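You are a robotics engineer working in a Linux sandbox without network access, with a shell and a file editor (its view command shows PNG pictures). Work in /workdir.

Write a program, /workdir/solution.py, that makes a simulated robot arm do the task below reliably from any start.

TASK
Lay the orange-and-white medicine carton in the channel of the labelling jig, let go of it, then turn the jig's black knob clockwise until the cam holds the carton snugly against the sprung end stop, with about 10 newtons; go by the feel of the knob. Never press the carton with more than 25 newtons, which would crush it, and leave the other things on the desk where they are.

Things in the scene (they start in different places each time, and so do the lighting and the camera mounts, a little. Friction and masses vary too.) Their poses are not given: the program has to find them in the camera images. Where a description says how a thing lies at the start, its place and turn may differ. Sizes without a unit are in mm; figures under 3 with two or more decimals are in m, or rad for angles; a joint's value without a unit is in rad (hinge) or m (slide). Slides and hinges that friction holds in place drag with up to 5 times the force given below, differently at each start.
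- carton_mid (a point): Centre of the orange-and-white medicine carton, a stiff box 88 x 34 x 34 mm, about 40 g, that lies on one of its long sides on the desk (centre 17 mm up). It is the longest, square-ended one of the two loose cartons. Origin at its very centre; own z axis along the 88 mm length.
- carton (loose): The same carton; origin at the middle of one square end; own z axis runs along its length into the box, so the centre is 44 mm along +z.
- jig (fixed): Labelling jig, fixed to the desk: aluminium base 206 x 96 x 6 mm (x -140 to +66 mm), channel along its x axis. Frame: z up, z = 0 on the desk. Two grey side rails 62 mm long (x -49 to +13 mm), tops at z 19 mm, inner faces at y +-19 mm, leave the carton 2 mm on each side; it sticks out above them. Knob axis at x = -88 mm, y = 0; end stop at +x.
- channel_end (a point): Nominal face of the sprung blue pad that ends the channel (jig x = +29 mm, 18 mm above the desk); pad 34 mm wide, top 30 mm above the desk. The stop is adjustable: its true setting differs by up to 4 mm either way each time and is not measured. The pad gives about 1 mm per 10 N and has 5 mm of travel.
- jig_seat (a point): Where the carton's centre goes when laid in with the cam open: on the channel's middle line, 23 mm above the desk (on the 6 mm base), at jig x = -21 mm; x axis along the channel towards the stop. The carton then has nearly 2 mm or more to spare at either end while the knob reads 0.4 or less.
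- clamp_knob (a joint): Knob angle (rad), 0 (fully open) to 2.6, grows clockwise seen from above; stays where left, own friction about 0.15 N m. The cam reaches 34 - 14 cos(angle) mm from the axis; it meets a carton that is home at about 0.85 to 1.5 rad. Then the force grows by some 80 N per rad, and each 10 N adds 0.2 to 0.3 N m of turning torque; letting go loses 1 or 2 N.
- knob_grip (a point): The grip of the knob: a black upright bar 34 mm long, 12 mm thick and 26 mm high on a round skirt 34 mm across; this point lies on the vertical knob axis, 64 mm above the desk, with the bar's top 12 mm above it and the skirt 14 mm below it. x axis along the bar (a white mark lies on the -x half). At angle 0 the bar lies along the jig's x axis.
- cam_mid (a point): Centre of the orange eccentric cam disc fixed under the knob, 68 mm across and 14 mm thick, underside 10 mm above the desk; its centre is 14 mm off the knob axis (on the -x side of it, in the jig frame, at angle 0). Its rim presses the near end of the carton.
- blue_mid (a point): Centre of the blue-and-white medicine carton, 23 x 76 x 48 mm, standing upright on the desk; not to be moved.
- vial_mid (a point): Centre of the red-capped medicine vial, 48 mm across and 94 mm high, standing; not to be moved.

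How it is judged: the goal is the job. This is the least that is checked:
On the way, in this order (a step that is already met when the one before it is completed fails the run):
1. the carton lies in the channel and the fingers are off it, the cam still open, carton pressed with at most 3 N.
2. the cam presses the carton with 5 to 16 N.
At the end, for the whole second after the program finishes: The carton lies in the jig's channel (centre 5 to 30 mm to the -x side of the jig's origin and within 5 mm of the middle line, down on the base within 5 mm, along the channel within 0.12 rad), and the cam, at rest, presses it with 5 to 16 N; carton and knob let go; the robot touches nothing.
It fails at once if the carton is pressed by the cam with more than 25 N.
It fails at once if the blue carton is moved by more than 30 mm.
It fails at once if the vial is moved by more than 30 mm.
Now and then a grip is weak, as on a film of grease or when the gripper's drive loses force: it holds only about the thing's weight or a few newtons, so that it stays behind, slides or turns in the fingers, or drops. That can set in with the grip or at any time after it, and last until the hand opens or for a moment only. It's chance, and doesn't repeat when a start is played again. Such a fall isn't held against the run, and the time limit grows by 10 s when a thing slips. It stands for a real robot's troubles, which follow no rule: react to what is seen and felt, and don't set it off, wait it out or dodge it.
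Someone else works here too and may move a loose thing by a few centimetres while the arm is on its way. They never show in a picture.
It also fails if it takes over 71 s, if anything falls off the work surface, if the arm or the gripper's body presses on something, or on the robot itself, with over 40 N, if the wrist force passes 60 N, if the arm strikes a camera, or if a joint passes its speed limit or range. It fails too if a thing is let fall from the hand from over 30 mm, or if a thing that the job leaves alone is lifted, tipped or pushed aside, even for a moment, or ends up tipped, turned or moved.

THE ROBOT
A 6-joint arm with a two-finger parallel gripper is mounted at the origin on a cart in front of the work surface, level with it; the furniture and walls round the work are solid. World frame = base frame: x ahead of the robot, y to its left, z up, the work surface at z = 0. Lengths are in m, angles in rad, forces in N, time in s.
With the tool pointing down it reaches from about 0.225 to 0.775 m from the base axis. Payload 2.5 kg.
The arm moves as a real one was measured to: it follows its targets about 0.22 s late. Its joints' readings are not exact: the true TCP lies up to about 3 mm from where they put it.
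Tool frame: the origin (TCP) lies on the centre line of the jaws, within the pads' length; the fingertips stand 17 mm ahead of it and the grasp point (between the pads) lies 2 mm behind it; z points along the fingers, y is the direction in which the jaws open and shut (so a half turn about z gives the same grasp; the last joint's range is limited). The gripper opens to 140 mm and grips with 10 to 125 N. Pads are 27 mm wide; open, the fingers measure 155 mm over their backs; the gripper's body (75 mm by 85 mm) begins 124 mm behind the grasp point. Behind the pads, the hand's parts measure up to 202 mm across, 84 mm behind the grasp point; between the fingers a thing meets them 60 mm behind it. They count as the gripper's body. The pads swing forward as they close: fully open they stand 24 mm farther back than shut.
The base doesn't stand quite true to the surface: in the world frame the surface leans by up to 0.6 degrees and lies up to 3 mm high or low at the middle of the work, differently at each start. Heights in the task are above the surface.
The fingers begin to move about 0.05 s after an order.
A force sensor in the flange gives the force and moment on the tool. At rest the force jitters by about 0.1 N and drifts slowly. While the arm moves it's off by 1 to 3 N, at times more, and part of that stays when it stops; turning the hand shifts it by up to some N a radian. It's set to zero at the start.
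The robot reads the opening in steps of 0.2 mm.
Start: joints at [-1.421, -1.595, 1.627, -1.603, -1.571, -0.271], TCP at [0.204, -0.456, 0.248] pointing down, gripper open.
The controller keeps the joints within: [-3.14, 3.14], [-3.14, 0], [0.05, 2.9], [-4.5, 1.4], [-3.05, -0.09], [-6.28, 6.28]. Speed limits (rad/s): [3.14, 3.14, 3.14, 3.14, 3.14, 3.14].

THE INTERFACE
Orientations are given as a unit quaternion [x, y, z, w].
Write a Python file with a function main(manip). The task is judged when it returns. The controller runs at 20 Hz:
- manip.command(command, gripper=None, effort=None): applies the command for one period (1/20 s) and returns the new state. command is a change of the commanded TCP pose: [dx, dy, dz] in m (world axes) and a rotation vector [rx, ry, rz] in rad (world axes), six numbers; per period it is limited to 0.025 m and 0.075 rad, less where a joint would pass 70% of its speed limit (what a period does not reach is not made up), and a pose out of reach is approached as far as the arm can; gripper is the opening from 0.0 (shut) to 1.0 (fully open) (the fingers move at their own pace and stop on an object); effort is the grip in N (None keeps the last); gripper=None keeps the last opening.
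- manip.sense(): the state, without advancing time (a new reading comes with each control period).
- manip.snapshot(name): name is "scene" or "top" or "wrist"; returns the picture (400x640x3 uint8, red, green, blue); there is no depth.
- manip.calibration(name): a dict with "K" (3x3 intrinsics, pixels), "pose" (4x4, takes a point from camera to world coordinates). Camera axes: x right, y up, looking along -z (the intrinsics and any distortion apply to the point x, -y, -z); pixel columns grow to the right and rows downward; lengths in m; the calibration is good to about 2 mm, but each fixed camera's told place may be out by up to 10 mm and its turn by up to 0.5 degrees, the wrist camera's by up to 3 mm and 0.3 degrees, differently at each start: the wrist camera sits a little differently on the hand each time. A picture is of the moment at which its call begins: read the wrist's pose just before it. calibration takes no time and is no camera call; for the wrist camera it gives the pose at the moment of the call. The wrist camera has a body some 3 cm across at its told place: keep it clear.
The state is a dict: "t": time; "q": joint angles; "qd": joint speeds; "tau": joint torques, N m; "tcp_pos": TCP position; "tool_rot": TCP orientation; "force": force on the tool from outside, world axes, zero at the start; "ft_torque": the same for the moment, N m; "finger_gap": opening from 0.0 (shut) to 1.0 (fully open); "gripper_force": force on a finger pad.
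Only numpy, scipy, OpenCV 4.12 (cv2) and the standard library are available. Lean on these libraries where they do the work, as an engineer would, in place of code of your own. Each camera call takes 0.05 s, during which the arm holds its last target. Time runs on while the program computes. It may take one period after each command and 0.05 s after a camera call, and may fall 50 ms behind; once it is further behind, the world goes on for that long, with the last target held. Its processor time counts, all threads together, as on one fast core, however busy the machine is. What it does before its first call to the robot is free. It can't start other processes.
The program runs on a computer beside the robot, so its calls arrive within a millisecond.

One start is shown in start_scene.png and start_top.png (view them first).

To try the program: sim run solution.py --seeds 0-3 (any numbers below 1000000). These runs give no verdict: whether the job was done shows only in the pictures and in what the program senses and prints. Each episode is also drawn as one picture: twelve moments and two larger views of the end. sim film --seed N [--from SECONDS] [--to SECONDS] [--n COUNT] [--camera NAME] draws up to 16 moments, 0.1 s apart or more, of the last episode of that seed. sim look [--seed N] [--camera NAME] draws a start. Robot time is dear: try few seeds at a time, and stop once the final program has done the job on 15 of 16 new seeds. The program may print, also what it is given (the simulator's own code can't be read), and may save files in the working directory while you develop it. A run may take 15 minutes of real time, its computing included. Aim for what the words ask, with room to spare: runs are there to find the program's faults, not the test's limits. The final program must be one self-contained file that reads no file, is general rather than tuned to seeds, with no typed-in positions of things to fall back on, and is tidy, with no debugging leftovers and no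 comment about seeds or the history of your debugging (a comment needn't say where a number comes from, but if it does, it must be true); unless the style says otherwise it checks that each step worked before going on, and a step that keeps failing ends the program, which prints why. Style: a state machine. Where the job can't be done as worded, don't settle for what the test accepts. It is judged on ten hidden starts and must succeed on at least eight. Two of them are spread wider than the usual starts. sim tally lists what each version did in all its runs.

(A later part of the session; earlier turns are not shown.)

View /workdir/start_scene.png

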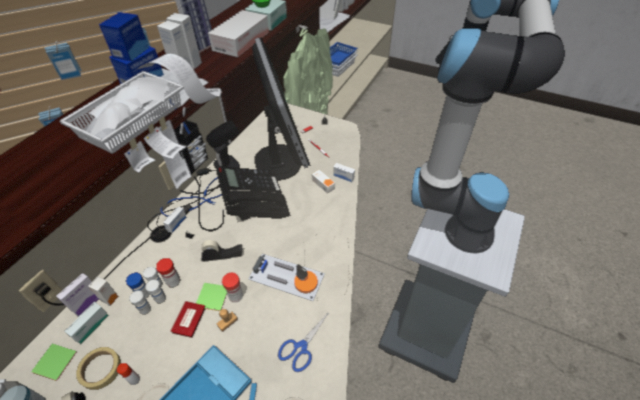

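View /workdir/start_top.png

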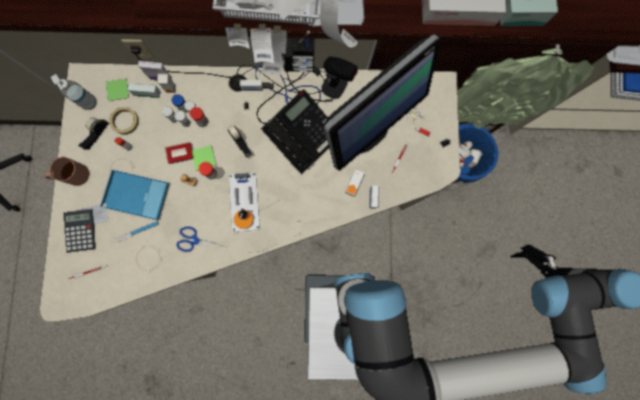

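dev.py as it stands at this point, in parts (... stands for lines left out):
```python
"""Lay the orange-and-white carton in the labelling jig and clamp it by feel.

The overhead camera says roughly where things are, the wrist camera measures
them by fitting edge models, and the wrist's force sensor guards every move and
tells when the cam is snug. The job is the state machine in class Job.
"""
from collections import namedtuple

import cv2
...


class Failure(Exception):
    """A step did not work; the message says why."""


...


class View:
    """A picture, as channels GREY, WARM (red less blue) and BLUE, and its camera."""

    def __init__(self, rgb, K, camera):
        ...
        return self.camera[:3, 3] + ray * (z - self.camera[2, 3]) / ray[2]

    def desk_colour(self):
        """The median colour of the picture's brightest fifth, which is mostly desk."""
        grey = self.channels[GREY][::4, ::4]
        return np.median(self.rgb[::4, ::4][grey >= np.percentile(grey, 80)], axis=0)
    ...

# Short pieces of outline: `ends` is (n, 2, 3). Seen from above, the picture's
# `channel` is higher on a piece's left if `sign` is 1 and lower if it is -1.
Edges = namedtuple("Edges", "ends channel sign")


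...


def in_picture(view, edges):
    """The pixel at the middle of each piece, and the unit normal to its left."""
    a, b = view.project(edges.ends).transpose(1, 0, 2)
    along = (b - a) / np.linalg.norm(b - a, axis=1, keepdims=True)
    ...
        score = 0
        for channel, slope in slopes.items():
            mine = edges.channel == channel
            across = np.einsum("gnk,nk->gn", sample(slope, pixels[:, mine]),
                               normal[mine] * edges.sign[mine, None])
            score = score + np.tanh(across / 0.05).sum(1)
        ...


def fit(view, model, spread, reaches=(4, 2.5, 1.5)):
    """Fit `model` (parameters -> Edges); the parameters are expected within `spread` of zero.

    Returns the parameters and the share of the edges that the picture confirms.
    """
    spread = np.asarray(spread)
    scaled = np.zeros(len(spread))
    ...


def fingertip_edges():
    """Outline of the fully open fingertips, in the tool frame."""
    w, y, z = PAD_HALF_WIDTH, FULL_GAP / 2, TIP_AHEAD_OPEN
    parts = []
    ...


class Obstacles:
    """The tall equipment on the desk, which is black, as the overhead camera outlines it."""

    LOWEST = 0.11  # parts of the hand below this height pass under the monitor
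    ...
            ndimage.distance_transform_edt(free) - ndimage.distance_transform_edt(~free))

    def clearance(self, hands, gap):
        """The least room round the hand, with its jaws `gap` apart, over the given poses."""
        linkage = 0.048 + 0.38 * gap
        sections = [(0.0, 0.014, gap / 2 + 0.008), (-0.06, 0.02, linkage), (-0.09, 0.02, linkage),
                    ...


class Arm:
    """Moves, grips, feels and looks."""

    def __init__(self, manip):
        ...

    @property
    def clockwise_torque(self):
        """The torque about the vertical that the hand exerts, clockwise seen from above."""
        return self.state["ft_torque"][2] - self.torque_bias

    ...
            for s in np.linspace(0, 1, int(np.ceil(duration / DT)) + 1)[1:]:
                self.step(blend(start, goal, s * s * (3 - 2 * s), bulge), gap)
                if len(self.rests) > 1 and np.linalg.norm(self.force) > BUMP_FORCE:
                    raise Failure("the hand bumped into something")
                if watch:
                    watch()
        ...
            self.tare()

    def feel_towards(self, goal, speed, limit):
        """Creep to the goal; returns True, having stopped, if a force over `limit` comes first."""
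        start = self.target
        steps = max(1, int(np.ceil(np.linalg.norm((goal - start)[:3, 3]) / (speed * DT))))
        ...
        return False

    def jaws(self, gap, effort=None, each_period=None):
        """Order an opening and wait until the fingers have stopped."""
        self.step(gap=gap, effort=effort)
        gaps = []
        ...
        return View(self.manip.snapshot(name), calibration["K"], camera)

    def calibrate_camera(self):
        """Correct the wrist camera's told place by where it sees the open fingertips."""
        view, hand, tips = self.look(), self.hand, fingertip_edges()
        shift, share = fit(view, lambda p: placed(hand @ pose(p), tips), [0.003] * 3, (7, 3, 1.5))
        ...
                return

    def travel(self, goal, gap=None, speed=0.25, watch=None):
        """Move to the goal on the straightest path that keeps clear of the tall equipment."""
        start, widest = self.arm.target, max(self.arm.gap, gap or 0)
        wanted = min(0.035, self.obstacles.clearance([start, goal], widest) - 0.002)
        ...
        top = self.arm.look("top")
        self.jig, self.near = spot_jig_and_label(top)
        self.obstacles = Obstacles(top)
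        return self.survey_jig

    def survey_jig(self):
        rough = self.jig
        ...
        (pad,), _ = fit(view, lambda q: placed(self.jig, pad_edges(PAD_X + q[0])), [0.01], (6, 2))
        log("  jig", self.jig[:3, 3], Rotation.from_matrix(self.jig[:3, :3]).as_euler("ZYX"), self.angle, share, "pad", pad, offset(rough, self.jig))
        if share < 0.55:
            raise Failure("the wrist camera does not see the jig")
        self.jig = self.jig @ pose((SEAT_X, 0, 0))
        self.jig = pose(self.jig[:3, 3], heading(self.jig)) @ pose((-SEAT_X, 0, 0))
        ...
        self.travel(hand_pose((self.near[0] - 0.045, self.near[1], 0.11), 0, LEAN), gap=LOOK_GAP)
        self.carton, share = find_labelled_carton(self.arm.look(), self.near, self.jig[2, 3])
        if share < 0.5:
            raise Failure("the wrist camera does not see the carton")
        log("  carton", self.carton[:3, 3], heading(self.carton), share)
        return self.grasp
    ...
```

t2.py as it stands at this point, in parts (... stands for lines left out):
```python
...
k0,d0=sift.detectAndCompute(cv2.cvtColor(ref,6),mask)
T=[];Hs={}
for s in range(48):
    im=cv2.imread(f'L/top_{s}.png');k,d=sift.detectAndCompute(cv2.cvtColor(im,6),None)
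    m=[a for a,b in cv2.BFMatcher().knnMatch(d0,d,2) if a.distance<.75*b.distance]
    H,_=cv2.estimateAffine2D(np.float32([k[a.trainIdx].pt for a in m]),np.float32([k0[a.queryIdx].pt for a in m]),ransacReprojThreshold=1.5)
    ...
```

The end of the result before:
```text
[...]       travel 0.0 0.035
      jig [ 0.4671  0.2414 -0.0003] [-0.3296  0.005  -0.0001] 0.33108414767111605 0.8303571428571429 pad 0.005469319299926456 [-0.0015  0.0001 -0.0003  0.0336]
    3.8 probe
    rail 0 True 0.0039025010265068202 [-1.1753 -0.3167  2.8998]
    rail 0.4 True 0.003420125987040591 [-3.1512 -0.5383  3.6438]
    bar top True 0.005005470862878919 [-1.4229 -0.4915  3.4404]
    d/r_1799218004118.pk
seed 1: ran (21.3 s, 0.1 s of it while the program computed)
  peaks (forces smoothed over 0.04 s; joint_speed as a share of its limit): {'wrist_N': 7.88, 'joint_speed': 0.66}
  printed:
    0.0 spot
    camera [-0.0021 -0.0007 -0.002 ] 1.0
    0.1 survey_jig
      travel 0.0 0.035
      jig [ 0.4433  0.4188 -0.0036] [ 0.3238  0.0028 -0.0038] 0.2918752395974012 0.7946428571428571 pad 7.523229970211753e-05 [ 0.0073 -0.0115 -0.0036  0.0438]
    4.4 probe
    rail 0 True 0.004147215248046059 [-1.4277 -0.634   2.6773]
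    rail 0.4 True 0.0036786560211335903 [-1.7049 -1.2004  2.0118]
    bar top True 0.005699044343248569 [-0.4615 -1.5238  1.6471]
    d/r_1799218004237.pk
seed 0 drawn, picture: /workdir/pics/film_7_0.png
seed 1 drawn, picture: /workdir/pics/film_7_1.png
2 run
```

```bash
cd /workdir; cat > solution.py <<'E'
"""Lay the orange-and-white carton in the labelling jig and clamp it by feel.

The overhead camera says roughly where things are, the wrist camera measures
them by fitting edge models, and the wrist's force sensor guards the moves and
tells when the cam is snug. The job itself is the state machine in class Job.
Lengths are in m, angles in rad, forces in N.
"""
from collections import Counter, namedtuple

import cv2
import numpy as np
from scipy import ndimage
from scipy.optimize import least_squares
from scipy.spatial.transform import Rotation

DT = 0.05

# The carton. Its frame: origin at the centre, x along it, z up.
CARTON_LENGTH, CARTON_SIDE = 0.088, 0.034
LABEL = [(-0.0424, -0.0154), (-0.0193, -0.0154), (-0.0093, 0.0),
         (-0.0193, 0.0154), (-0.0424, 0.0154)]  # the orange pentagon on its top face
LABEL_CENTRE = -0.0282

# The jig, in the frame that the task gives it.
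BASE_TOP, RAIL_TOP = 0.006, 0.019
SCREWS = [(x, y) for x in (-0.133, 0.059) for y in (-0.041, 0.041)]
SCREW_RADIUS, SCREW_TOP = 0.0037, 0.007
SEAT = (-0.021, 0.0, BASE_TOP + CARTON_SIDE / 2)
KNOB_X, SKIRT_TOP = -0.088, 0.050
CAM_RADIUS, CAM_THROW, CAM_BOTTOM, CAM_TOP = 0.034, 0.014, 0.010, 0.024

# The robot.
REACH = (0.225, 0.775)
CART_FRONT = 0.3  # dark things nearer than this are the robot itself
FULL_GAP = 0.140
TIP_AHEAD, PAD_HALF_WIDTH = 0.017, 0.0135
OPEN_TIP = (0.0705, -0.0094)  # tool y and z at which an open fingertip's inner edge shows

# How the job is done.
LEAN, LOW_LEAN = 0.4, 0.85  # the hand leans back, away from the monitor
LOOK_GAP, CARTON_GAP, KNOB_GAP = 0.100, 0.054, 0.036
LOOK_HEIGHT, CARRY_HEIGHT = 0.115, 0.078
CARTON_GRIP, KNOB_GRIP = 15.0, 70.0
LEAST_ROOM = 0.015
BUMP_FORCE = 20.0
FREE_ANGLE, LAST_ANGLE = 0.45, 1.75  # the cam meets the carton well between these
FAST_TURN, SLOW_TURN = 0.4, 0.12  # rad/s
SNUG_TORQUE = 0.21  # N m over the knob's drag; the arm's lag adds some 0.07
JAM_TORQUE = 1.3
TRIES = 4


class Failure(Exception):
    """A step did not work; the message says why."""


# ---------------------------------------------------------------- geometry

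def pose(xyz=(0, 0, 0), yaw=0.0, pitch=0.0, roll=0.0):
    T = np.eye(4)
    T[:3, :3] = Rotation.from_euler("ZYX", [yaw, pitch, roll]).as_matrix()
    T[:3, 3] = xyz
    return T


def transform(T, points):
    return np.asarray(points) @ T[:3, :3].T + T[:3, 3]


def heading(T):
    return np.arctan2(T[1, 0], T[0, 0])


def wrap(angle):
    return (angle + np.pi) % (2 * np.pi) - np.pi


def level(T):
    return pose(T[:3, 3], heading(T))


def raised(T, height):
    return pose((0, 0, height)) @ T


def offset(frame, T):
    """Where T lies in `frame`: x, y, z, yaw, pitch and roll."""
    relative = np.linalg.inv(frame) @ T
    return np.r_[relative[:3, 3], Rotation.from_matrix(relative[:3, :3]).as_euler("ZYX")]


def turn_between(start, goal):
    return Rotation.from_matrix(goal[:3, :3] @ start[:3, :3].T).as_rotvec()


def blend(start, goal, s, bulge=0.0):
    """The pose a share s of the way to the goal, on a path bowed by `bulge` towards the cart."""
    T = pose(start[:3, 3] + s * (goal - start)[:3, 3] - [4 * s * (1 - s) * bulge, 0, 0])
    T[:3, :3] = Rotation.from_rotvec(s * turn_between(start, goal)).as_matrix() @ start[:3, :3]
    return T


def hand_pose(xyz, yaw=0.0, lean=0.0):
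    """Fingers down and jaws across the direction `yaw`; the wrist and its camera lie behind."""
    return pose(xyz, yaw) @ pose(pitch=np.pi - lean)


def backed_off(hand, distance):
    return hand @ pose((0, 0, -distance))


def grasp_pose(carton, lean=LEAN):
    """The hand on the upper half of the carton, where the fingertips will clear the jig's rails."""
    lowest_corner = RAIL_TOP + 0.003 - SEAT[2]
    z = lowest_corner + TIP_AHEAD * np.cos(lean) + PAD_HALF_WIDTH * np.sin(lean)
    return level(carton) @ hand_pose((-0.008 * np.sin(lean), 0, z), lean=lean)


# ------------------------------------------------- pictures and edge fitting

GREY, WARM, BLUE = range(3)
BEIGE = (0.9, 0.83, 0.7)

Patch = namedtuple("Patch", "centre area saturation solidity")

# Short pieces of outline: `ends` is (n, 2, 3). Seen from above, the picture's
# `channel` is higher on a piece's left if `sign` is 1 and lower if it is -1.
Edges = namedtuple("Edges", "ends channel sign")


class View:
    """A picture, as channels GREY, WARM (red less blue) and BLUE, and its camera."""

    def __init__(self, rgb, K, camera):
        self.rgb = rgb.astype(np.float32)
        self.K, self.camera = np.array(K), np.array(camera)
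        red, green, blue = cv2.split(self.rgb)
        self.channels = [(red + green + blue) / 3, red - blue, blue]

    def project(self, points):
        local = (points - self.camera[:3, 3]) @ self.camera[:3, :3]
        return local[..., :2] / local[..., 2:] * [-self.K[0, 0], self.K[1, 1]] + self.K[:2, 2]

    def on_plane(self, pixel, z):
        x, y = (pixel - self.K[:2, 2]) / np.diag(self.K)[:2]
        ray = self.camera[:3, :3] @ [x, -y, -1]
        return self.camera[:3, 3] + ray * (z - self.camera[2, 3]) / ray[2]

    def eye_in(self, frame):
        return transform(np.linalg.inv(frame), self.camera[:3, 3])

    def desk_colour(self):
        """The median colour of the picture's brightest fifth, which is mostly desk."""
        grey = self.channels[GREY][::4, ::4]
        return np.median(self.rgb[::4, ::4][grey >= np.percentile(grey, 80)], axis=0)

    def orange_patches(self, z):
        """The orange patches, strongest first, placed and sized as if they lay at height z."""
        balanced = self.rgb * np.float32(BEIGE / self.desk_colour())
        hue, saturation, value = cv2.split(cv2.cvtColor(balanced, cv2.COLOR_RGB2HSV))
        mask = (hue > 14) & (hue < 48) & (saturation > 0.44) & (value > 0.25)
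        _, labels, stats, centres = cv2.connectedComponentsWithStats(mask.astype(np.uint8))
        patches = []
        for i in np.flatnonzero(stats[1:, cv2.CC_STAT_AREA] >= 15) + 1:
            x, y, w, h, count = stats[i]
            box = np.s_[y:y + h, x:x + w]
            mine = labels[box] == i
            hull = cv2.convexHull(cv2.findNonZero(mine.astype(np.uint8)))
            centre, right, down = (self.on_plane(centres[i] + d, z) for d in ((0, 0), (1, 0), (0, 1)))
            patches.append(Patch(centre, count * abs(np.cross(right - centre, down - centre)[2]),
                                 np.percentile(saturation[box][mine], 75),
                                 count / max(cv2.contourArea(hull), 1)))
        return sorted(patches, key=lambda patch: -patch.saturation)


def line(a, b, count, channel, sign):
    points = np.linspace(a, b, count + 1)
    ends = np.stack([points[:-1], points[1:]], 1)
    return Edges(ends, np.full(count, channel), np.full(count, sign))


def circle(centre, radius, count, channel, sign):
    angle = np.linspace(0, 2 * np.pi, count, endpoint=False)[:, None] + [-0.01, 0.01]
    ends = centre + radius * np.stack([np.cos(angle), np.sin(angle), 0 * angle], -1)
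    return Edges(ends, np.full(count, channel), np.full(count, sign))


def join(parts):
    return Edges(*(np.concatenate(field) for field in zip(*parts)))


def placed(T, edges):
    return edges._replace(ends=transform(T, edges.ends))


def sample(image, pixels):
    return cv2.remap(image, np.ascontiguousarray(pixels, np.float32), None, cv2.INTER_LINEAR,
                     borderMode=cv2.BORDER_REPLICATE)


def in_picture(view, edges):
    """The pixel at the middle of each piece, and the unit normal to its left."""
    a, b = view.project(edges.ends).transpose(1, 0, 2)
    along = (b - a) / np.linalg.norm(b - a, axis=1, keepdims=True)
    return (a + b) / 2, along[:, ::-1] * [1, -1]


def search(view, edges, around, reach, step, yaws):
    """For each yaw, the level pose on a grid about `around` where the edges show best; best first."""
    light = cv2.GaussianBlur(view.channels[GREY], (0, 0), 3) + 20
    slopes = {}
    for channel in np.unique(edges.channel):
        smooth = cv2.GaussianBlur(view.channels[channel], (0, 0), 1.2)
        slopes[channel] = cv2.merge([cv2.Sobel(smooth, cv2.CV_32F, dx, 1 - dx, scale=1 / 8) / light
                                     for dx in (1, 0)])
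    ticks = np.arange(-reach, reach + step / 2, step)
    shifts = np.stack(np.meshgrid(ticks, ticks, [0.0]), -1).reshape(-1, 3)
    found = []
    for yaw in yaws:
        turned = placed(pose(around, yaw), edges)
        rising = in_picture(view, turned)[1] * edges.sign[:, None]
        pixels = view.project(turned.ends.mean(1) + shifts[:, None])
        score = 0
        for channel, slope in slopes.items():
            mine = edges.channel == channel
            across = np.einsum("gnk,nk->gn", sample(slope, pixels[:, mine]), rising[mine])
            score = score + np.tanh(across / 0.04).sum(1)
        found.append((score.max(), pose(around + shifts[score.argmax()], yaw)))
    return [T for _, T in sorted(found, key=lambda pair: -pair[0])]


def find_steps(view, edges, reach):
    """For each piece, the step in the picture near it: its pixel, normal, and whether it exists."""
    middle, normal = in_picture(view, edges)
    spacing = 0.25
    offsets = np.arange(-reach - 1.5, reach + 1.6, spacing)
    pixels = middle[:, None] + offsets[:, None] * normal[:, None]
    profiles = np.stack([sample(channel, pixels) for channel in view.channels])
    rows = np.arange(len(middle))
    profile = profiles[edges.channel, rows] * edges.sign[:, None]
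    slope = ndimage.gaussian_filter1d(profile, 2.5, axis=1, order=1)[:, 5:-5] / spacing
    offsets = offsets[5:-5]
    last = len(offsets) - 2
    peak = (slope * np.exp(-0.5 * (offsets / reach) ** 2)).argmax(1)
    for _ in range(3):  # favouring near steps shifted the peak: climb back onto it
        peak = np.clip(peak, 1, last)
        peak += slope[rows[:, None], peak[:, None] + [-1, 0, 1]].argmax(1) - 1
    inside = (peak >= 1) & (peak <= last)
    peak = np.clip(peak, 1, last)
    before, top, after = (slope[rows, peak + k] for k in (-1, 0, 1))
    fraction = np.clip(0.5 * (after - before) / np.maximum(2 * top - before - after, 1e-6), -1, 1)
    exists = inside & (top > 1.5 + 0.015 * profiles[GREY].mean(1))
    return middle + (offsets[peak] + spacing * fraction)[:, None] * normal, normal, exists


def fit(view, model, spread, reaches=(4, 2.5, 1.5)):
    """Fit `model` (parameters -> Edges); the parameters are expected within `spread` of zero.

    Returns the parameters and the share of the edges that the picture confirms.
    """
    spread = np.asarray(spread)
    scaled = np.zeros(len(spread))
    for reach in reaches:
        target, normal, exists = find_steps(view, model(scaled * spread), reach)

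        def misses(x):
            middle = view.project(model(x * spread).ends.mean(1))
            return ((middle - target) * normal).sum(1)[exists]

        def residuals(x):
            r = misses(x) / (0.2 * reach)
            return np.r_[np.sign(r) * np.sqrt(np.log1p(r ** 2)), x]  # Cauchy loss on the edges only

        scaled = least_squares(residuals, scaled, xtol=1e-3, ftol=1e-3, max_nfev=15).x
    return scaled * spread, np.sum(np.abs(misses(scaled)) < 0.8) / len(exists)


# ------------------------------------------------------ what things look like

def fingertip_edges():
    """Outline of the fully open fingertips, in the tool frame."""
    w, (y, z) = PAD_HALF_WIDTH, OPEN_TIP
    parts = []
    for side in (1, -1):
        parts += [line((0.002 - w, side * y, z), (w - 0.002, side * y, z), 10, GREY, side),
                  line((w, side * (y + 0.0015), z), (w, side * (y + 0.0045), z), 4, GREY, side)]
    return join(parts)


def carton_edges(labelled):
    """Outline of the carton's top face and, if that face has it, of the orange label."""
    x, y = CARTON_LENGTH / 2, CARTON_SIDE / 2
    start = LABEL[1][0] + 0.006 if labelled else 0.002 - x
    parts = [line((start, -y, y), (x - 0.002, -y, y), 14, BLUE, 1),
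             line((x - 0.002, y, y), (start, y, y), 14, BLUE, 1),
             line((x, 0.002 - y, y), (x, y - 0.002, y), 8, BLUE, 1)]
    if not labelled:
        return join(parts + [line((-x, y - 0.002, y), (-x, 0.002 - y, y), 8, BLUE, 1)])
    corners = np.c_[LABEL, np.full(len(LABEL), y)]
    for a, b in zip(corners, np.roll(corners, -1, 0)):
        parts.append(line(a + 0.1 * (b - a), b + 0.1 * (a - b), 8, WARM, 1))
    return join(parts)


def screw_edges():
    return join([circle((x, y, SCREW_TOP), SCREW_RADIUS, 16, GREY, -1) for x, y in SCREWS])


def rail_and_base_edges():
    """Long edges of the jig that are easy to find, though shadows spoil them for measuring."""
    rails = [line((-0.046, y, RAIL_TOP), (0.010, y, RAIL_TOP), 6, GREY, sign)
             for y, sign in ((-0.029, -1), (-0.019, 1), (0.019, -1), (0.029, 1))]
    base = [line((-0.135, 0.048 * side, BASE_TOP), (0.060, 0.048 * side, BASE_TOP), 10, WARM, side)
            for side in (1, -1)]
    return join(rails + base)


def cam_edges(eye, angle):
    """Outline of the cam at a knob angle, as seen from `eye`; all in the jig's frame."""
    centre = np.array([KNOB_X - CAM_THROW * np.cos(angle), CAM_THROW * np.sin(angle), CAM_TOP])
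    rim = circle(centre, CAM_RADIUS, 48, WARM, 1)
    outward = rim.ends.mean(1) - centre
    rim.ends[outward @ (eye - (KNOB_X, 0, 0)) > CAM_RADIUS ** 2, :, 2] = CAM_BOTTOM
    return rim


# ----------------------------------------------------------- finding things

Jig = namedtuple("Jig", "pose angle share")
Carton = namedtuple("Carton", "pose edges share")

LYING_FLAT = (0.004, 0.004, 0.003, 0.05, 0.003, 0.003)  # doubt in x, y, z, yaw, pitch, roll
ANY_WAY = (0.008, 0.008, 0.010, 0.10, 0.200, 0.200)
IN_FINGERS = (0.008, 0.002, 0.010, 0.01, 0.200, 0.010)


def best(candidates):
    return max(candidates, key=lambda found: found.share, default=Carton(None, None, 0.0))


def measure_jig(view, guess, angle):
    eye, screws = view.eye_in(guess), screw_edges()

    def model(p):
        return placed(guess @ pose(p[:3], *p[3:6]), join([screws, cam_edges(eye, angle + p[6])]))

    p, share = fit(view, model, [0.005, 0.005, 0.005, 0.03, 0.004, 0.004, 0.3])
    return Jig(level(guess @ pose(p[:3], *p[3:6]) @ pose(SEAT)) @ pose(np.negative(SEAT)),
               angle + p[6], share)


def find_jig(view, rough):
    """The jig, with its cam about open, near the pose that the overhead camera gave."""
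    angle = FREE_ANGLE / 2
    edges = join([screw_edges(), rail_and_base_edges(), cam_edges(view.eye_in(rough), angle)])
    yaws = heading(rough) + np.arange(-0.15, 0.151, 0.025)
    guesses = search(view, edges, rough[:3, 3], 0.03, 0.002, yaws)
    return best(measure_jig(view, guess, angle) for guess in guesses[:2])


def measure_carton(view, guess, edges, spread=LYING_FLAT):
    p, share = fit(view, lambda p: placed(guess @ pose(p[:3], *p[3:]), edges), spread)
    return Carton(guess @ pose(p[:3], *p[3:]), edges, share)


def cartons_by_label(view, near, floor, spread):
    """A carton for each orange patch that could be its label, if it lay at height `floor`."""
    edges, from_label = carton_edges(True), pose((-LABEL_CENTRE, 0, -CARTON_SIDE / 2))
    for patch in view.orange_patches(floor + CARTON_SIDE):
        if 0.0003 < patch.area < 0.0014 and np.linalg.norm((patch.centre - near)[:2]) < 0.2:
            guess = search(view, placed(from_label, edges), patch.centre, 0.006, 0.002,
                           np.arange(0, 2 * np.pi, 0.08))[0]
            yield measure_carton(view, guess @ from_label, edges, spread)


def cartons_by_outline(view, near, floor):
    edges, around = carton_edges(False), np.r_[near[:2], floor + CARTON_SIDE / 2]
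    for guess in search(view, edges, around, 0.1, 0.003, np.arange(0, np.pi, 0.08))[:8]:
        yield measure_carton(view, guess, edges)


def find_carton(view, near, desk):
    """The carton near a point, with its x axis away from the robot; None if it is not seen.

    After a fall it may lie on the jig, askew, or with a plain face up.
    """
    carton = best(cartons_by_label(view, near, desk, LYING_FLAT))
    if carton.share < 0.75:
        askew = best(found for height in (0, RAIL_TOP / 2, RAIL_TOP)
                     for found in cartons_by_label(view, near, desk + height, ANY_WAY))
        carton = askew if askew.share > carton.share + 0.15 else carton
    if carton.share < 0.55:
        carton = best(found for height in (0, RAIL_TOP)
                      for found in cartons_by_outline(view, near, desk + height))
        if carton.share < 0.7:
            return None
    half_turn = pose(yaw=np.pi if carton.pose[0, 0] < 0 else 0.0)
    return Carton(carton.pose @ half_turn, placed(half_turn, carton.edges), carton.share)


def spot_jig_and_label(view):
    """Rough pose of the jig, and place of the carton's label, from a fixed camera."""
    patches = [p for p in view.orange_patches(CAM_TOP) if REACH[0] < np.hypot(*p.centre[:2]) < REACH[1]]
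    cams = [p.centre for p in patches if 0.0017 < p.area < 0.005]
    if not cams:
        raise Failure("the jig's orange cam is not in sight")
    labels = [p.centre for p in patches if 0.0004 < p.area < 0.0014 and p.solidity > 0.9
              and np.linalg.norm(p.centre - cams[0]) > 0.05]
    if not labels:
        raise Failure("the carton's orange label is not in sight")
    from_cam = pose((CAM_THROW - KNOB_X, 0, -CAM_TOP))
    at_cam = search(view, placed(from_cam, rail_and_base_edges()), cams[0], 0.006, 0.003,
                    np.arange(0, 2 * np.pi, 0.04))[0]
    return at_cam @ from_cam, labels[0]


class Obstacles:
    """The tall equipment on the desk, which is black, as the overhead camera outlines it."""

    LOWEST = 0.11  # parts of the hand below this height pass under the monitor

    def __init__(self, view):
        self.view = view
        dark = view.channels[GREY] < 0.38 * view.desk_colour().mean()
        count, labels, stats, centres = cv2.connectedComponentsWithStats(dark.astype(np.uint8))
        big = [i for i in range(1, count) if stats[i, cv2.CC_STAT_AREA] > 400
               and view.on_plane(centres[i], self.LOWEST)[0] > CART_FRONT]
        free = ~ndimage.binary_fill_holes(np.isin(labels, big))
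        pixels = ndimage.distance_transform_edt(free) - ndimage.distance_transform_edt(~free)
        self.distance = np.float32(pixels * (view.camera[2, 3] - self.LOWEST) / view.K[0, 0])

    def align(self, jig):
        """Correct the overhead camera's told place by where it sees the measured jig."""
        cam = placed(jig.pose, cam_edges(self.view.eye_in(jig.pose), jig.angle))
        shift, share = fit(self.view, lambda p: placed(pose((*p, 0)), cam), [0.02] * 2, (8, 4, 1.5))
        if share > 0.5:
            self.view.camera[:2, 3] -= shift

    def room(self, hands, gap):
        """The least room round the hand, with its jaws `gap` apart, over the given poses."""
        linkage = 0.048 + 0.38 * gap
        sections = [(0.0, 0.014, gap / 2 + 0.008), (-0.06, 0.02, linkage), (-0.09, 0.02, linkage),
                    (-0.125, 0.02, linkage), (-0.125, 0.038, 0.043), (-0.2, 0.038, 0.043),
                    (-0.3, 0.04, 0.04)]  # tool z, and half widths in x and y
        outline = [(i * x, j * y, z) for z, x, y in sections for i in (-1, 1) for j in (-1, 0, 1)]
        points = np.concatenate([transform(hand, outline) for hand in hands])
        return sample(self.distance, self.view.project(points[points[:, 2] > self.LOWEST])[None]).min()


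# --------------------------------------------------------------------- arm

class Arm:
    """Moves, grips, feels and looks."""

    def __init__(self, manip):
        self.manip = manip
        self.state = manip.sense()
        self.target = self.hand
        self.camera_shift = np.zeros(3)
        self.rests = []
        self.tare()

    @property
    def hand(self):
        T = pose(self.state["tcp_pos"])
        T[:3, :3] = Rotation.from_quat(self.state["tool_rot"]).as_matrix()
        return T

    @property
    def gap(self):
        return self.state["finger_gap"] * FULL_GAP

    @property
    def force(self):
        return self.state["force"] - self.hand[:3, :3] @ self.tool_bias - self.world_bias

    @property
    def clockwise_torque(self):
        """The torque about the vertical that the hand exerts, clockwise seen from above."""
        return self.state["ft_torque"][2] - self.torque_bias

    def tare(self):
        """Zero the sensor, at rest and touching nothing; part of its offset turns with the hand."""
        rotation, force = self.hand[:3, :3], np.array(self.state["force"])
        self.rests.append((rotation, force))
        turns = np.vstack([r - rotation for r, _ in self.rests] + [0.2 * np.eye(3)])
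        shifts = np.concatenate([f - force for _, f in self.rests] + [np.zeros(3)])
        self.tool_bias = np.linalg.lstsq(turns, shifts, rcond=None)[0]
        self.world_bias = force - rotation @ self.tool_bias
        self.torque_bias = self.state["ft_torque"][2]

    def step(self, target=None, gap=None, effort=None):
        target = self.target if target is None else target
        change = np.r_[(target - self.target)[:3, 3], turn_between(self.target, target)]
        self.state = self.manip.command(change, None if gap is None else gap / FULL_GAP, effort)
        self.target = target

    def settle(self):
        for i in range(18):
            self.step()
            if i >= 4 and np.abs(self.state["qd"]).max() < 0.004:
                break
        if np.abs(self.hand - self.target).max() > 0.004:
            self.target = self.hand  # a speed limit cut some steps short

    def halt(self):
        """Take back the part of a move that the arm has not yet caught up with."""
        start, goal = self.target, self.hand
        steps = 1 + int(np.linalg.norm((goal - start)[:3, 3]) / 0.015)
        for i in range(1, steps + 1):
            self.step(blend(start, goal, i / steps))
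        self.settle()

    def move(self, goal, gap=None, bulge=0.0, watch=None, settle=True):
        """A smooth move through free space; `watch` is called each period and may raise Failure."""
        start = self.target
        distance = np.linalg.norm((goal - start)[:3, 3]) + bulge
        angle = np.linalg.norm(turn_between(start, goal))
        duration = max(distance / 0.24, angle / 0.7, 2.2 * np.sqrt(distance), 1.1 * np.sqrt(angle), DT)
        limit = BUMP_FORCE * (1 if len(self.rests) > 1 else 2)  # the offset is unknown at first
        for s in np.linspace(0, 1, int(np.ceil(duration / DT)) + 1)[1:]:
            self.step(blend(start, goal, s * s * (3 - 2 * s), bulge), gap)
            if np.linalg.norm(self.force) > limit:
                self.halt()
                raise Failure("the hand bumped into something")
            if watch:
                watch()
        if settle:
            self.settle()
            if np.linalg.norm(self.force) > 0.6 * limit:
                raise Failure("the hand rests against something")
            self.tare()

    def creep(self, goal, speed, limit):
        """Creep to the goal; returns True, having stopped, if a force over `limit` comes first."""
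        start = self.target
        steps = max(1, int(np.ceil(np.linalg.norm((goal - start)[:3, 3]) / (speed * DT))))
        for i in range(1, steps + 7):
            self.step(blend(start, goal, min(i / steps, 1)))
            if np.linalg.norm(self.force) > limit:
                self.halt()
                return True
        return False

    def yielded(self):
        """The target, shifted a little the way that the hand is being pushed."""
        force = self.force
        excess = force * max(0, 1 - 1.0 / (np.linalg.norm(force) + 1e-9))
        return pose(np.clip(0.0002 * excess, -0.003, 0.003) * DT) @ self.target

    def jaws(self, gap, effort=None, yielding=False):
        """Order an opening and wait until the fingers have stopped."""
        self.step(gap=gap, effort=effort)
        gaps = []
        while len(gaps) < 5 or (len(gaps) < 40 and np.ptp(gaps[-3:]) > 0.0003):
            self.step(self.yielded() if yielding else None)
            gaps.append(self.gap)

    def look(self, name="wrist"):
        self.state = self.manip.sense()
        calibration = self.manip.calibration(name)
        view = View(self.manip.snapshot(name), calibration["K"], calibration["pose"])
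        if name == "wrist":
            view.camera[:3, 3] += self.hand[:3, :3] @ self.camera_shift
        return view

    def calibrate_camera(self):
        """Correct the wrist camera's told place by where it sees the open fingertips."""
        view, hand, tips = self.look(), self.hand, fingertip_edges()
        shift, share = fit(view, lambda p: placed(hand @ pose(p), tips), [0.004] * 3, (7, 3, 1.5))
        if share < 0.6:
            raise Failure("the wrist camera does not see the fingertips")
        self.camera_shift -= shift


# --------------------------------------------------------------------- job

class Job:
    """The state machine. Each state is a method that does one step, checks it and
    returns the next state; if it raises Failure, the table in run() says what follows."""

    def __init__(self, manip):
        self.arm = Arm(manip)
        self.failures = Counter()
        self.obstacles = self.jig = self.carton = None
        self.near = None  # where to look for the carton
        self.picked_from = None  # the hand's pose when it took the carton
        self.held = None  # the carton's pose in the tool frame, while it is held

    def run(self):
        after_failure = {
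            self.spot: self.spot,
            self.survey_jig: self.survey_jig,
            self.locate_carton: self.locate_carton,
            self.make_room: self.withdraw,
            self.pick: self.withdraw,
            self.carry: self.withdraw,
            self.lay_in: self.withdraw,
            self.withdraw: self.withdraw,
            self.check_seat: self.locate_carton,
            self.grip_knob: self.leave_knob,
            self.tighten: self.leave_knob,
            self.leave_knob: self.leave_knob,
            self.check_clamp: self.check_seat,
        }
        state = self.spot
        while state is not None:
            try:
                state = state()
            except Failure as why:
                print(f"{self.arm.state['t']:.1f} s, {state.__name__}: {why}")
                self.failures[state] += 1
                if self.failures[state] >= TRIES:
                    print(f"Giving up: {state.__name__} failed {TRIES} times, lastly because {why}.")
                    return
                state = after_failure[state]
        print("Done: the carton is clamped in the jig.")

    # States.

    def spot(self):
        self.arm.calibrate_camera()
        view = self.arm.look("top")
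        self.obstacles = Obstacles(view)
        if self.failures[self.spot] % 2:
            view = self.arm.look("scene")
        rough, self.near = spot_jig_and_label(view)
        self.jig = Jig(rough, 0.0, 0.0)
        return self.survey_jig

    def survey_jig(self):
        side = 0.02 * (0, 1, -1, 0)[self.failures[self.survey_jig]]
        self.travel(self.jig.pose @ hand_pose((-0.015, side, LOOK_HEIGHT), lean=LEAN), LOOK_GAP)
        jig = find_jig(self.arm.look(), self.jig.pose)
        if jig.share < 0.6:
            raise Failure("the wrist camera does not see the jig")
        self.jig = jig
        self.obstacles.align(jig)
        return self.locate_carton

    def locate_carton(self):
        vantages = [(-0.05, 0, 0), (-0.11, 0, 0.03), (-0.09, -0.07, 0.02), (-0.09, 0.07, 0.02)]
        above = np.r_[self.near[:2], LOOK_HEIGHT] + vantages[self.failures[self.locate_carton]]
        self.travel(hand_pose(above, lean=LEAN), LOOK_GAP)
        carton = find_carton(self.arm.look(), self.near, self.jig.pose[2, 3])
        if carton is None:
            raise Failure("the wrist camera does not see the carton")
        self.carton, self.near = carton, carton.pose[:3, 3]
        if self.is_seated(carton) and not self.failures[self.check_seat]:
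            return self.check_seat
        return self.pick if self.room_to_pick(carton.pose) >= LEAST_ROOM else self.make_room

    def make_room(self):
        """Reach in low and turn the carton, or draw it out, until it can be picked as usual."""
        changes = sorted(((pull, turn) for pull in (0, 0.02, 0.04) for turn in np.linspace(-0.9, 0.9, 13)),
                         key=lambda change: 60 * change[0] + abs(change[1]))
        places = (level(self.carton.pose) @ pose((-pull, 0, 0), turn) for pull, turn in changes)
        place = next((p for p in places if self.room_to_pick(p) >= 1.8 * LEAST_ROOM), None)
        if place is None:
            raise Failure("there is no room for the hand at the carton")
        self.grasp(LOW_LEAN)
        down = grasp_pose(place, LOW_LEAN)
        self.arm.move(raised(self.arm.target, 0.005), watch=self.check_hold, settle=False)
        self.arm.move(raised(down, 0.005), watch=self.check_hold)
        self.set_down(down)
        self.arm.move(backed_off(self.arm.target, 0.06), settle=False)
        self.near = place[:3, 3]
        return self.locate_carton

    def pick(self):
        self.grasp(LEAN)
        self.arm.move(backed_off(raised(self.arm.target, 0.045), 0.04), watch=self.check_hold, settle=False)
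        return self.carry

    def carry(self):
        self.travel(raised(grasp_pose(self.seat), CARRY_HEIGHT), watch=self.check_hold)
        return self.lay_in

    def lay_in(self):
        self.arm.move(raised(self.hand_for_seat(), 0.028), watch=self.check_hold)
        down = self.hand_for_seat()
        self.arm.move(raised(down, 0.026), watch=self.check_hold)
        if self.arm.creep(raised(down, 0.004), 0.018, 5) and self.arm.hand[2, 3] > down[2, 3] + 0.008:
            raise Failure("the carton caught on the jig")
        self.set_down(down)
        self.arm.move(raised(self.arm.target, 0.05), settle=False)
        return self.check_seat

    def withdraw(self):
        """Get clear after trouble with the carton, putting it back if the hand still has it."""
        arm = self.arm
        arm.settle()
        self.rise()
        if self.held is not None and self.has_carton():
            self.travel(backed_off(raised(self.picked_from, 0.045), 0.04))
            arm.move(raised(self.picked_from, 0.03))
            arm.creep(self.picked_from, 0.02, 5)
            self.near = (arm.hand @ self.held)[:3, 3]
            arm.jaws(CARTON_GAP)
            self.held = None
            self.rise()
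        self.held = None
        return self.locate_carton

    def check_seat(self):
        self.inspect(self.jig.angle)
        return self.grip_knob

    def grip_knob(self):
        arm = self.arm
        hand = self.jig.pose @ hand_pose((KNOB_X, 0, SKIRT_TOP + 0.006 + TIP_AHEAD), -self.jig.angle)
        arm.move(raised(hand, 0.024), KNOB_GAP)
        if arm.creep(hand, 0.035, 6):
            raise Failure("the fingers met something beside the knob")
        arm.settle()
        arm.tare()
        arm.jaws(0, CARTON_GRIP, yielding=True)
        arm.jaws(0, KNOB_GRIP, yielding=True)
        self.check_knob_grip()
        return self.tighten

    def tighten(self):
        """Turn until the torque stands SNUG_TORQUE above the drag felt shortly before."""
        arm = self.arm
        free = max(FREE_ANGLE, self.knob_angle(arm.target) - 0.35)
        while self.knob_angle(arm.target) > free:  # on a second try the cam may already press
            self.turn_knob(-FAST_TURN)
        while self.knob_angle(arm.target) < free - 0.05:
            self.turn_knob(FAST_TURN)
        felt = []
        while True:
            self.turn_knob(SLOW_TURN)
            angle = self.knob_angle(arm.hand)
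            if angle > LAST_ANGLE:
                raise Failure("the cam never met the carton")
            felt.append(arm.clockwise_torque)
            drag = felt[8:-24][-20:]  # leaves out the start and the last 1.2 s
            if len(drag) >= 3 and np.mean(felt[-2:]) - np.median(drag) > SNUG_TORQUE:
                break
        arm.settle()
        self.check_knob_grip()
        if angle < 0.75:
            raise Failure("the knob went stiff before the cam could have met the carton")
        self.jig = self.jig._replace(angle=self.knob_angle(arm.hand))
        arm.jaws(KNOB_GAP)
        arm.move(raised(arm.target, 0.035), settle=False)
        return self.check_clamp

    def leave_knob(self):
        self.arm.jaws(KNOB_GAP)
        self.jig = self.jig._replace(angle=self.knob_angle(self.arm.hand))
        self.rise()
        return self.check_seat

    def check_clamp(self):
        left_at = self.jig.angle
        self.inspect(left_at)
        if abs(self.jig.angle - left_at) > 0.12:
            raise Failure("the knob is not where the hand turned it")
        return None

    # What the states share.

    @property
    def seat(self):
        return self.jig.pose @ pose(SEAT)

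    def is_seated(self, carton):
        x, y, z, yaw, pitch, roll = offset(self.seat, carton.pose)
        return (-0.008 < x < 0.016 and abs(y) < 0.005 and abs(z) < 0.006
                and max(abs(yaw), abs(pitch), abs(roll)) < 0.12)

    def room_to_pick(self, carton):
        hand = grasp_pose(carton)
        return self.obstacles.room([hand, backed_off(hand, 0.05), backed_off(raised(hand, 0.045), 0.04)],
                                   CARTON_GAP)

    def travel(self, goal, gap=None, watch=None):
        """Move to the goal on the straightest path that keeps clear of the tall equipment."""
        start, widest = self.arm.target, max(self.arm.gap, gap or 0)
        wanted = min(0.035, self.obstacles.room([start, goal], widest) - 0.002)
        for bulge in np.arange(0, 0.13, 0.02):
            path = [blend(start, goal, s, bulge) for s in np.linspace(0, 1, 25)]
            if self.obstacles.room(path, widest) >= wanted:
                break
        self.arm.move(goal, gap, bulge, watch)

    def rise(self):
        """Back out along the fingers, or straight up where the knob is behind them."""
        hand = self.arm.target
        climb = max(0.0, LOOK_HEIGHT - hand[2, 3])
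        if np.linalg.norm((hand - self.seat)[:2, 3]) < 0.06:
            self.arm.move(raised(hand, climb))
        else:
            self.arm.move(backed_off(hand, min(climb / -hand[2, 2], 0.09)))

    def grasp(self, lean):
        """Close in on the carton, looking again on the way in case it was moved, and grip it."""
        arm = self.arm
        self.travel(backed_off(grasp_pose(self.carton.pose, lean), 0.055), CARTON_GAP)
        self.look_again()
        arm.move(backed_off(grasp_pose(self.carton.pose, lean), 0.027 / np.cos(lean)))
        self.look_again()
        if arm.creep(grasp_pose(self.carton.pose, lean), 0.035, 6):
            raise Failure("the fingers met something beside the carton")
        self.look_again()
        arm.jaws(0, CARTON_GRIP)
        if not self.has_carton():
            arm.jaws(CARTON_GAP)
            raise Failure("the fingers did not close on the carton's sides")
        self.picked_from = arm.hand
        self.held = np.linalg.inv(grasp_pose(pose(), lean))

    def look_again(self):
        flat = np.abs(offset(level(self.carton.pose), self.carton.pose)).max() < 0.03
        carton = measure_carton(self.arm.look(), self.carton.pose, self.carton.edges,
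                                LYING_FLAT if flat else ANY_WAY)
        x, y, _, yaw, _, _ = offset(self.carton.pose, carton.pose)
        if carton.share < 0.5 or np.hypot(x, y) > 0.007 or abs(yaw) > 0.12:
            raise Failure("the carton is not where it was")
        self.carton = carton

    def has_carton(self):
        return abs(self.arm.gap - CARTON_SIDE) < 0.005

    def check_hold(self):
        self.near = self.arm.hand[:3, 3]
        if not self.has_carton():
            raise Failure("the carton slipped out of the fingers")

    def hand_for_seat(self):
        """See how the carton sits in the fingers, and return the hand pose that seats it."""
        view, edges = self.arm.look(), self.carton.edges
        expected = self.arm.hand @ self.held
        carton = measure_carton(view, expected, edges)
        if carton.share < 0.7:
            slid = best(measure_carton(view, raised(expected, -sag) @ pose(pitch=pitch), edges, IN_FINGERS)
                        for sag in (0, 0.005, 0.01) for pitch in (0, -0.2, 0.2))
            carton = slid if slid.share > carton.share + 0.15 else carton
        if carton.share < 0.45:
            raise Failure("the carton is not seen in the fingers")
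        self.held = np.linalg.inv(self.arm.hand) @ carton.pose
        shift = offset(self.seat, grasp_pose(self.seat) @ self.held)
        if abs(shift[4]) > 0.12 or abs(shift[0]) > 0.012:
            raise Failure("the carton has shifted too far in the fingers")
        return grasp_pose(self.seat @ pose(-shift[:3]))

    def set_down(self, down):
        """Lower the carton the last few millimetres, until it is felt to land, and let go."""
        if np.linalg.norm(self.arm.force) < 3:
            self.arm.creep(raised(down, -0.002), 0.006, 3)
        self.check_hold()
        self.arm.jaws(CARTON_GAP)
        self.held = None

    def inspect(self, angle):
        """Measure jig and knob afresh from above, and check that the carton lies in the channel."""
        self.arm.move(self.jig.pose @ hand_pose((-0.045, 0, LOOK_HEIGHT)), LOOK_GAP)
        view = self.arm.look()
        jig = best(measure_jig(view, self.jig.pose, angle - lag) for lag in (0, 0.3))
        if jig.share < 0.5:
            raise Failure("the wrist camera does not see the jig")
        self.jig = jig
        carton = best(measure_carton(view, self.seat @ pose((x, 0, 0)), self.carton.edges)
                      for x in (0, 0.005, 0.01))
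        if carton.share < 0.5 or not self.is_seated(carton):
            raise Failure("the carton does not lie in the channel")

    def knob_angle(self, hand):
        return wrap(heading(self.jig.pose) + np.pi - heading(hand))

    def check_knob_grip(self):
        if not 0.006 < self.arm.gap < 0.014 or self.arm.state["gripper_force"] < KNOB_GRIP / 2:
            raise Failure("the grip on the knob is not firm")

    def turn_knob(self, rate):
        """Turn clockwise at `rate` for one period, giving way sideways to the knob's shaft."""
        self.arm.step(self.arm.yielded() @ pose(yaw=rate * DT))
        self.check_knob_grip()
        if abs(self.arm.clockwise_torque) > JAM_TORQUE or np.linalg.norm(self.arm.force) > 2 * BUMP_FORCE:
            raise Failure("the knob is jammed")


def main(manip):
    Job(manip).run()
E
cat > tr.py <<'E'


def _trace():
    import functools
    def wrapf(cls,name,after):
        f=getattr(cls,name)
        @functools.wraps(f)
        def g(self,*a,**k):
            r=f(self,*a,**k); after(self,r,a); return r
        setattr(cls,name,g)
    mm=lambda o:np.r_[o[:3]*1000,o[3:]].round(2)
    T=lambda j:'%.1f'%j.arm.state['t']
    wrapf(Job,'survey_jig',lambda j,r,a:print(T(j),'jig',j.jig.pose[:3,3],round(heading(j.jig.pose),2),'a %.2f sh %.2f'%j.jig[1:],'cam',(j.arm.camera_shift*1000).round(1)))
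    wrapf(Job,'locate_carton',lambda j,r,a:print(T(j),'carton',j.carton.pose[:3,3],round(heading(j.carton.pose),2),'sh %.2f n %d room %.3f'%(j.carton.share,len(j.carton.edges.sign),j.room_to_pick(j.carton.pose)),r.__name__))
    wrapf(Job,'grasp',lambda j,r,a:print(T(j),'grasped',j.carton.pose[:3,3],'sh %.2f gap %.4f'%(j.carton.share,j.arm.gap)))
    def hfs(j,r,a): j._down=r; print(T(j),'held',mm(offset(j.seat,grasp_pose(j.seat)@j.held)))
    wrapf(Job,'hand_for_seat',hfs)
    wrapf(Job,'set_down',lambda j,r,a:print(T(j),'landed %.1f'%((j.arm.hand-a[0])[2,3]*1000)))
    f0=Job.is_seated
    def seated(j,c):
        o=offset(j.seat,c.pose)
        if abs(o[1])<.03: print(T(j),'seat',mm(o),'sh %.2f'%c.share,'jig a %.3f sh %.2f'%j.jig[1:])
        return f0(j,c)
    Job.is_seated=seated
    wrapf(Job,'tighten',lambda j,r,a:print(T(j),'tight %.3f'%j.jig.angle))
_trace()
E
cat > mk.sh <<'E'
cat solution.py tr.py $1 rec.py > dev.py
E
cat > t10.py <<'E'
from solution import *
import pickle,glob
np.set_printoptions(precision=3,suppress=True,linewidth=200)
c0=pickle.load(open(glob.glob('d/p0*')[0],'rb'));c=c0['top'][1]
for s in range(48):
    im=cv2.imread(f'L/top_{s}.png');v=View(im[:,:,::-1],c['K'],c['pose'])
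    j,l=spot_jig_and_label(v)
    print(s,j[:2,3],round(heading(j),2),l[:2],[(int(p.area*1e6),round(float(p.saturation),2),round(float(p.solidity),2)) for p in v.orange_patches(.024) if .225<np.hypot(*p.centre[:2])<.775][:4])
for n in('top','scene'): 
    j,l=spot_jig_and_label(View(c0[n][0],c0[n][1]['K'],c0[n][1]['pose']));print(j[:3,3],heading(j),l)
E
python3 t10.py; sh mk.sh; sim run dev.py --seeds 19,2,27
```

```text
0 [0.471 0.241] -0.36 [0.452 0.027] [(2951, 0.8, 0.91), (930, 0.77, 1.15)]
1 [0.463 0.441] 0.32 [0.48  0.107] [(3066, 0.84, 0.93), (915, 0.77, 1.19)]
2 [0.505 0.325] -0.28 [ 0.537 -0.001] [(2803, 0.83, 0.91), (970, 0.77, 1.18)]
3 [0.536 0.313] 0.04 [ 0.503 -0.006] [(2840, 0.79, 0.92), (909, 0.77, 1.19)]
4 [0.45  0.414] -0.32 [0.445 0.108] [(2823, 0.8, 0.9), (856, 0.75, 1.13), (241, 0.64, 0.83)]
5 [0.473 0.403] -0.16 [0.465 0.169] [(2595, 0.79, 0.91), (800, 0.74, 1.19)]
6 [0.526 0.425] 0.2 [ 0.53  -0.023] [(2616, 0.7, 0.9), (779, 0.68, 1.19)]
7 [0.496 0.308] -0.08 [0.508 0.03 ] [(2763, 0.78, 0.92), (873, 0.75, 1.17)]
8 [0.464 0.378] -0.04 [ 0.519 -0.153] [(2535, 0.76, 0.89), (813, 0.74, 1.18)]
9 [0.432 0.367] 0.16 [ 0.472 -0.055] [(825, 0.74, 1.21), (2602, 0.74, 0.9)]
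10 [0.534 0.295] -0.24 [0.472 0.006] [(2621, 0.75, 0.91), (838, 0.72, 1.21)]
11 [0.443 0.341] 0.16 [0.411 0.146] [(3072, 0.86, 0.93), (931, 0.77, 1.19)]
12 [0.495 0.396] -0.28 [0.516 0.004] [(2615, 0.81, 0.9), (813, 0.75, 1.2)]
13 [0.519 0.324] 0.08 [0.493 0.128] [(2736, 0.75, 0.89), (907, 0.73, 1.24)]
14 [0.422 0.383] 0.24 [ 0.533 -0.047] [(2909, 0.82, 0.92), (893, 0.76, 1.17)]
15 [0.453 0.394] 0.16 [ 0.537 -0.07 ] [(2571, 0.68, 0.87), (818, 0.68, 1.17)]
16 [0.506 0.316] -0.12 [ 0.48  -0.006] [(2685, 0.81, 0.91), (815, 0.74, 1.21)]
17 [0.539 0.267] -0.12 [0.492 0.008] [(2584, 0.7, 0.89), (769, 0.7, 1.2)]
18 [0.528 0.254] -0.0 [ 0.523 -0.082] [(2748, 0.81, 0.94), (927, 0.76, 1.14)]
19 [0.5   0.311] -0.24 [0.536 0.033] [(869, 0.75, 1.17), (2435, 0.73, 0.89)]
20 [0.469 0.416] 0.04 [0.478 0.04 ] [(3026, 0.84, 0.94), (889, 0.77, 1.18)]
21 [0.44  0.377] -0.32 [0.46  0.017] [(798, 0.71, 1.21), (2649, 0.71, 0.86)]
22 [0.515 0.306] 0.08 [ 0.45  -0.019] [(2659, 0.76, 0.92), (783, 0.74, 1.22)]
23 [0.539 0.269] -0.24 [ 0.486 -0.006] [(2860, 0.86, 0.94), (866, 0.77, 1.18)]
24 [0.474 0.335] -0.04 [0.48  0.077] [(2924, 0.8, 0.92), (828, 0.67, 1.18)]
25 [0.486 0.326] -0.36 [ 0.503 -0.092] [(2826, 0.74, 0.9), (846, 0.71, 1.19)]
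26 [0.489 0.366] 0.12 [0.509 0.013] [(2583, 0.74, 0.88), (811, 0.73, 1.21)]
27 [0.482 0.367] -0.32 [0.503 0.141] [(2810, 0.83, 0.91), (873, 0.76, 1.16)]
28 [0.438 0.356] -0.32 [ 0.543 -0.035] [(2872, 0.82, 0.91), (908, 0.76, 1.23)]
29 [0.492 0.354] -0.2 [0.454 0.218] [(2801, 0.84, 0.93), (883, 0.77, 1.17)]
30 [0.482 0.274] 0.28 [ 0.477 -0.078] [(2815, 0.8, 0.92), (975, 0.77, 1.16)]
31 [0.53 0.27] -0.04 [ 0.537 -0.034] [(818, 0.74, 1.21), (2580, 0.72, 0.89)]
32 [0.467 0.378] -0.16 [0.423 0.203] [(2846, 0.82, 0.92), (825, 0.75, 1.19)]
33 [0.489 0.346] -0.2 [0.519 0.008] [(2825, 0.85, 0.91), (864, 0.75, 1.2), (230, 0.63, 0.59), (1100, 0.58, 1.12)]
34 [0.47  0.351] 0.12 [ 0.53 -0.06] [(2432, 0.69, 0.87), (753, 0.67, 1.25)]
35 [0.509 0.385] 0.28 [ 0.531 -0.02 ] [(754, 0.68, 1.2), (2395, 0.67, 0.89)]
36 [0.501 0.374] -0.08 [0.458 0.145] [(2625, 0.73, 0.89), (749, 0.69, 1.2)]
37 [0.45  0.299] 0.12 [0.479 0.003] [(753, 0.75, 1.18), (2654, 0.75, 0.92)]
38 [0.443 0.335] 0.04 [0.46  0.111] [(2693, 0.73, 0.9), (823, 0.7, 1.18)]
39 [0.459 0.347] -0.16 [ 0.496 -0.048] [(2639, 0.81, 0.9), (770, 0.74, 1.18)]
40 [0.468 0.353] -0.36 [0.446 0.025] [(880, 0.72, 1.2), (2592, 0.69, 0.86)]
41 [0.429 0.401] 0.2 [ 0.436 -0.008] [(2598, 0.77, 0.89), (925, 0.73, 1.16)]
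42 [0.494 0.446] -0.4 [ 0.474 -0.137] [(788, 0.68, 1.17), (2570, 0.68, 0.85)]
43 [0.537 0.256] 0.2 [ 0.491 -0.063] [(2451, 0.78, 0.92), (768, 0.74, 1.2)]
44 [0.422 0.376] 0.32 [0.42  0.219] [(3046, 0.86, 0.94), (873, 0.76, 1.17)]
45 [0.417 0.359] 0.2 [0.437 0.079] [(2873, 0.87, 0.93), (938, 0.77, 1.22)]
46 [0.541 0.25 ] 0.08 [ 0.494 -0.082] [(2709, 0.8, 0.94), (806, 0.74, 1.23)]
47 [0.448 0.376] -0.28 [ 0.512 -0.062] [(2794, 0.78, 0.89), (886, 0.77, 1.17)]
[0.471 0.241 0.   ] -0.3631853071795865 [0.452 0.027 0.024]
[0.448 0.245 0.   ] -0.3231853071795865 [0.439 0.02  0.024]
seed 19: ran (48.06 s, 0.16 s of it while the program computed)
  peaks (forces smoothed over 0.04 s; joint_speed as a share of its limit): {'wrist_N': 8.52, 'joint_speed': 0.69}
  printed:
    4.2 jig [0.493  0.296  0.0018] -0.25 a 0.20 sh 0.82 cam [ 1.1  0.  -2.2]
    6.4 carton [ 0.5473 -0.0068  0.0178] -0.65 sh 1.00 n 76 room -0.032 make_room
    11.1 grasped [ 0.5479 -0.0072  0.0174] sh 0.99 gap 0.0330
    15.2 landed -1.2
    17.3 carton [0.5281 0.0051 0.0185] 0.25 sh 1.00 n 76 room 0.037 pick
    21.2 grasped [0.5287 0.005  0.0183] sh 0.89 gap 0.0332
    24.0 held [-1.21 -0.54  1.65 -0.01 -0.    0.  ]
    25.2 held [-0.71 -0.26  0.97  0.01 -0.    0.  ]
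    28.7 landed 0.8
    30.7 seat [ 0.18 -0.3   0.5  -0.   -0.    0.  ] sh 0.91 jig a 0.211 sh 0.93
    44.1 tight 1.431
    46.7 seat [ 9.1  -2.32  0.57  0.   -0.    0.  ] sh 0.88 jig a 1.402 sh 0.92
    Done: the carton is clamped in the jig.
    d/r_1799218253324.pk
seed 2: ran (36.89 s, 0.14 s of it while the program computed)
  peaks (forces smoothed over 0.04 s; joint_speed as a share of its limit): {'wrist_N': 9.4, 'joint_speed': 0.69}; upsets: ['carton was moved 19 mm at 2.2 s']
  printed:
    4.2 jig [0.4869 0.318  0.0003] -0.28 a 0.24 sh 0.85 cam [ 3.5 -2.1 -2.4]
    6.5 carton [ 0.5563 -0.023   0.0163] 0.09 sh 1.00 n 76 room 0.016 pick
    10.4 grasped [ 0.5556 -0.0234  0.0166] sh 0.93 gap 0.0332
    13.4 held [-0.49 -0.25  0.3  -0.    0.    0.  ]
    14.5 held [-0.45 -0.29  0.18 -0.    0.    0.  ]
    18.2 landed -2.0
    20.1 seat [-0.18 -0.55  0.46  0.   -0.    0.  ] sh 0.99 jig a 0.233 sh 0.90
    32.9 tight 1.367
    35.5 seat [ 8.04 -2.25  1.66  0.   -0.    0.  ] sh 0.97 jig a 1.320 sh 0.96
    Done: the carton is clamped in the jig.
    d/r_1799218244711.pk
seed 27: ran (32.31 s, 0.21 s of it while the program computed)
  peaks (forces smoothed over 0.04 s; joint_speed as a share of its limit): {'wrist_N': 13.05, 'joint_speed': 0.69}; upsets: ['carton was moved 32 mm at 2.0 s']
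  printed:
    4.2 jig [0.4527 0.3437 0.0037] -0.24 a 0.27 sh 0.90 cam [ 0.7 -3.5 -3.1]
    6.2 carton [0.4802 0.1362 0.0199] 0.23 sh 1.00 n 76 room 0.053 pick
    10.1 grasped [0.4807 0.1358 0.0201] sh 0.91 gap 0.0332
    12.5 held [-0.85 -0.14  0.94  0.   -0.    0.  ]
    13.6 held [-0.72 -0.14  0.79  0.   -0.    0.  ]
    17.0 landed 1.2
    19.0 seat [-0.54  0.08  1.5   0.01 -0.    0.  ] sh 0.88 jig a 0.275 sh 0.89
    28.8 tight 1.014
    30.9 seat [ 3.71 -1.69  1.8   0.03 -0.    0.  ] sh 0.93 jig a 0.966 sh 0.95
    Done: the carton is clamped in the jig.
    d/r_1799218240052.pk
seed 2 drawn, picture: /workdir/pics/film_10_2.png
seed 19 drawn, picture: /workdir/pics/film_10_19.png
seed 27 drawn, picture: /workdir/pics/film_10_27.png
3 run
```

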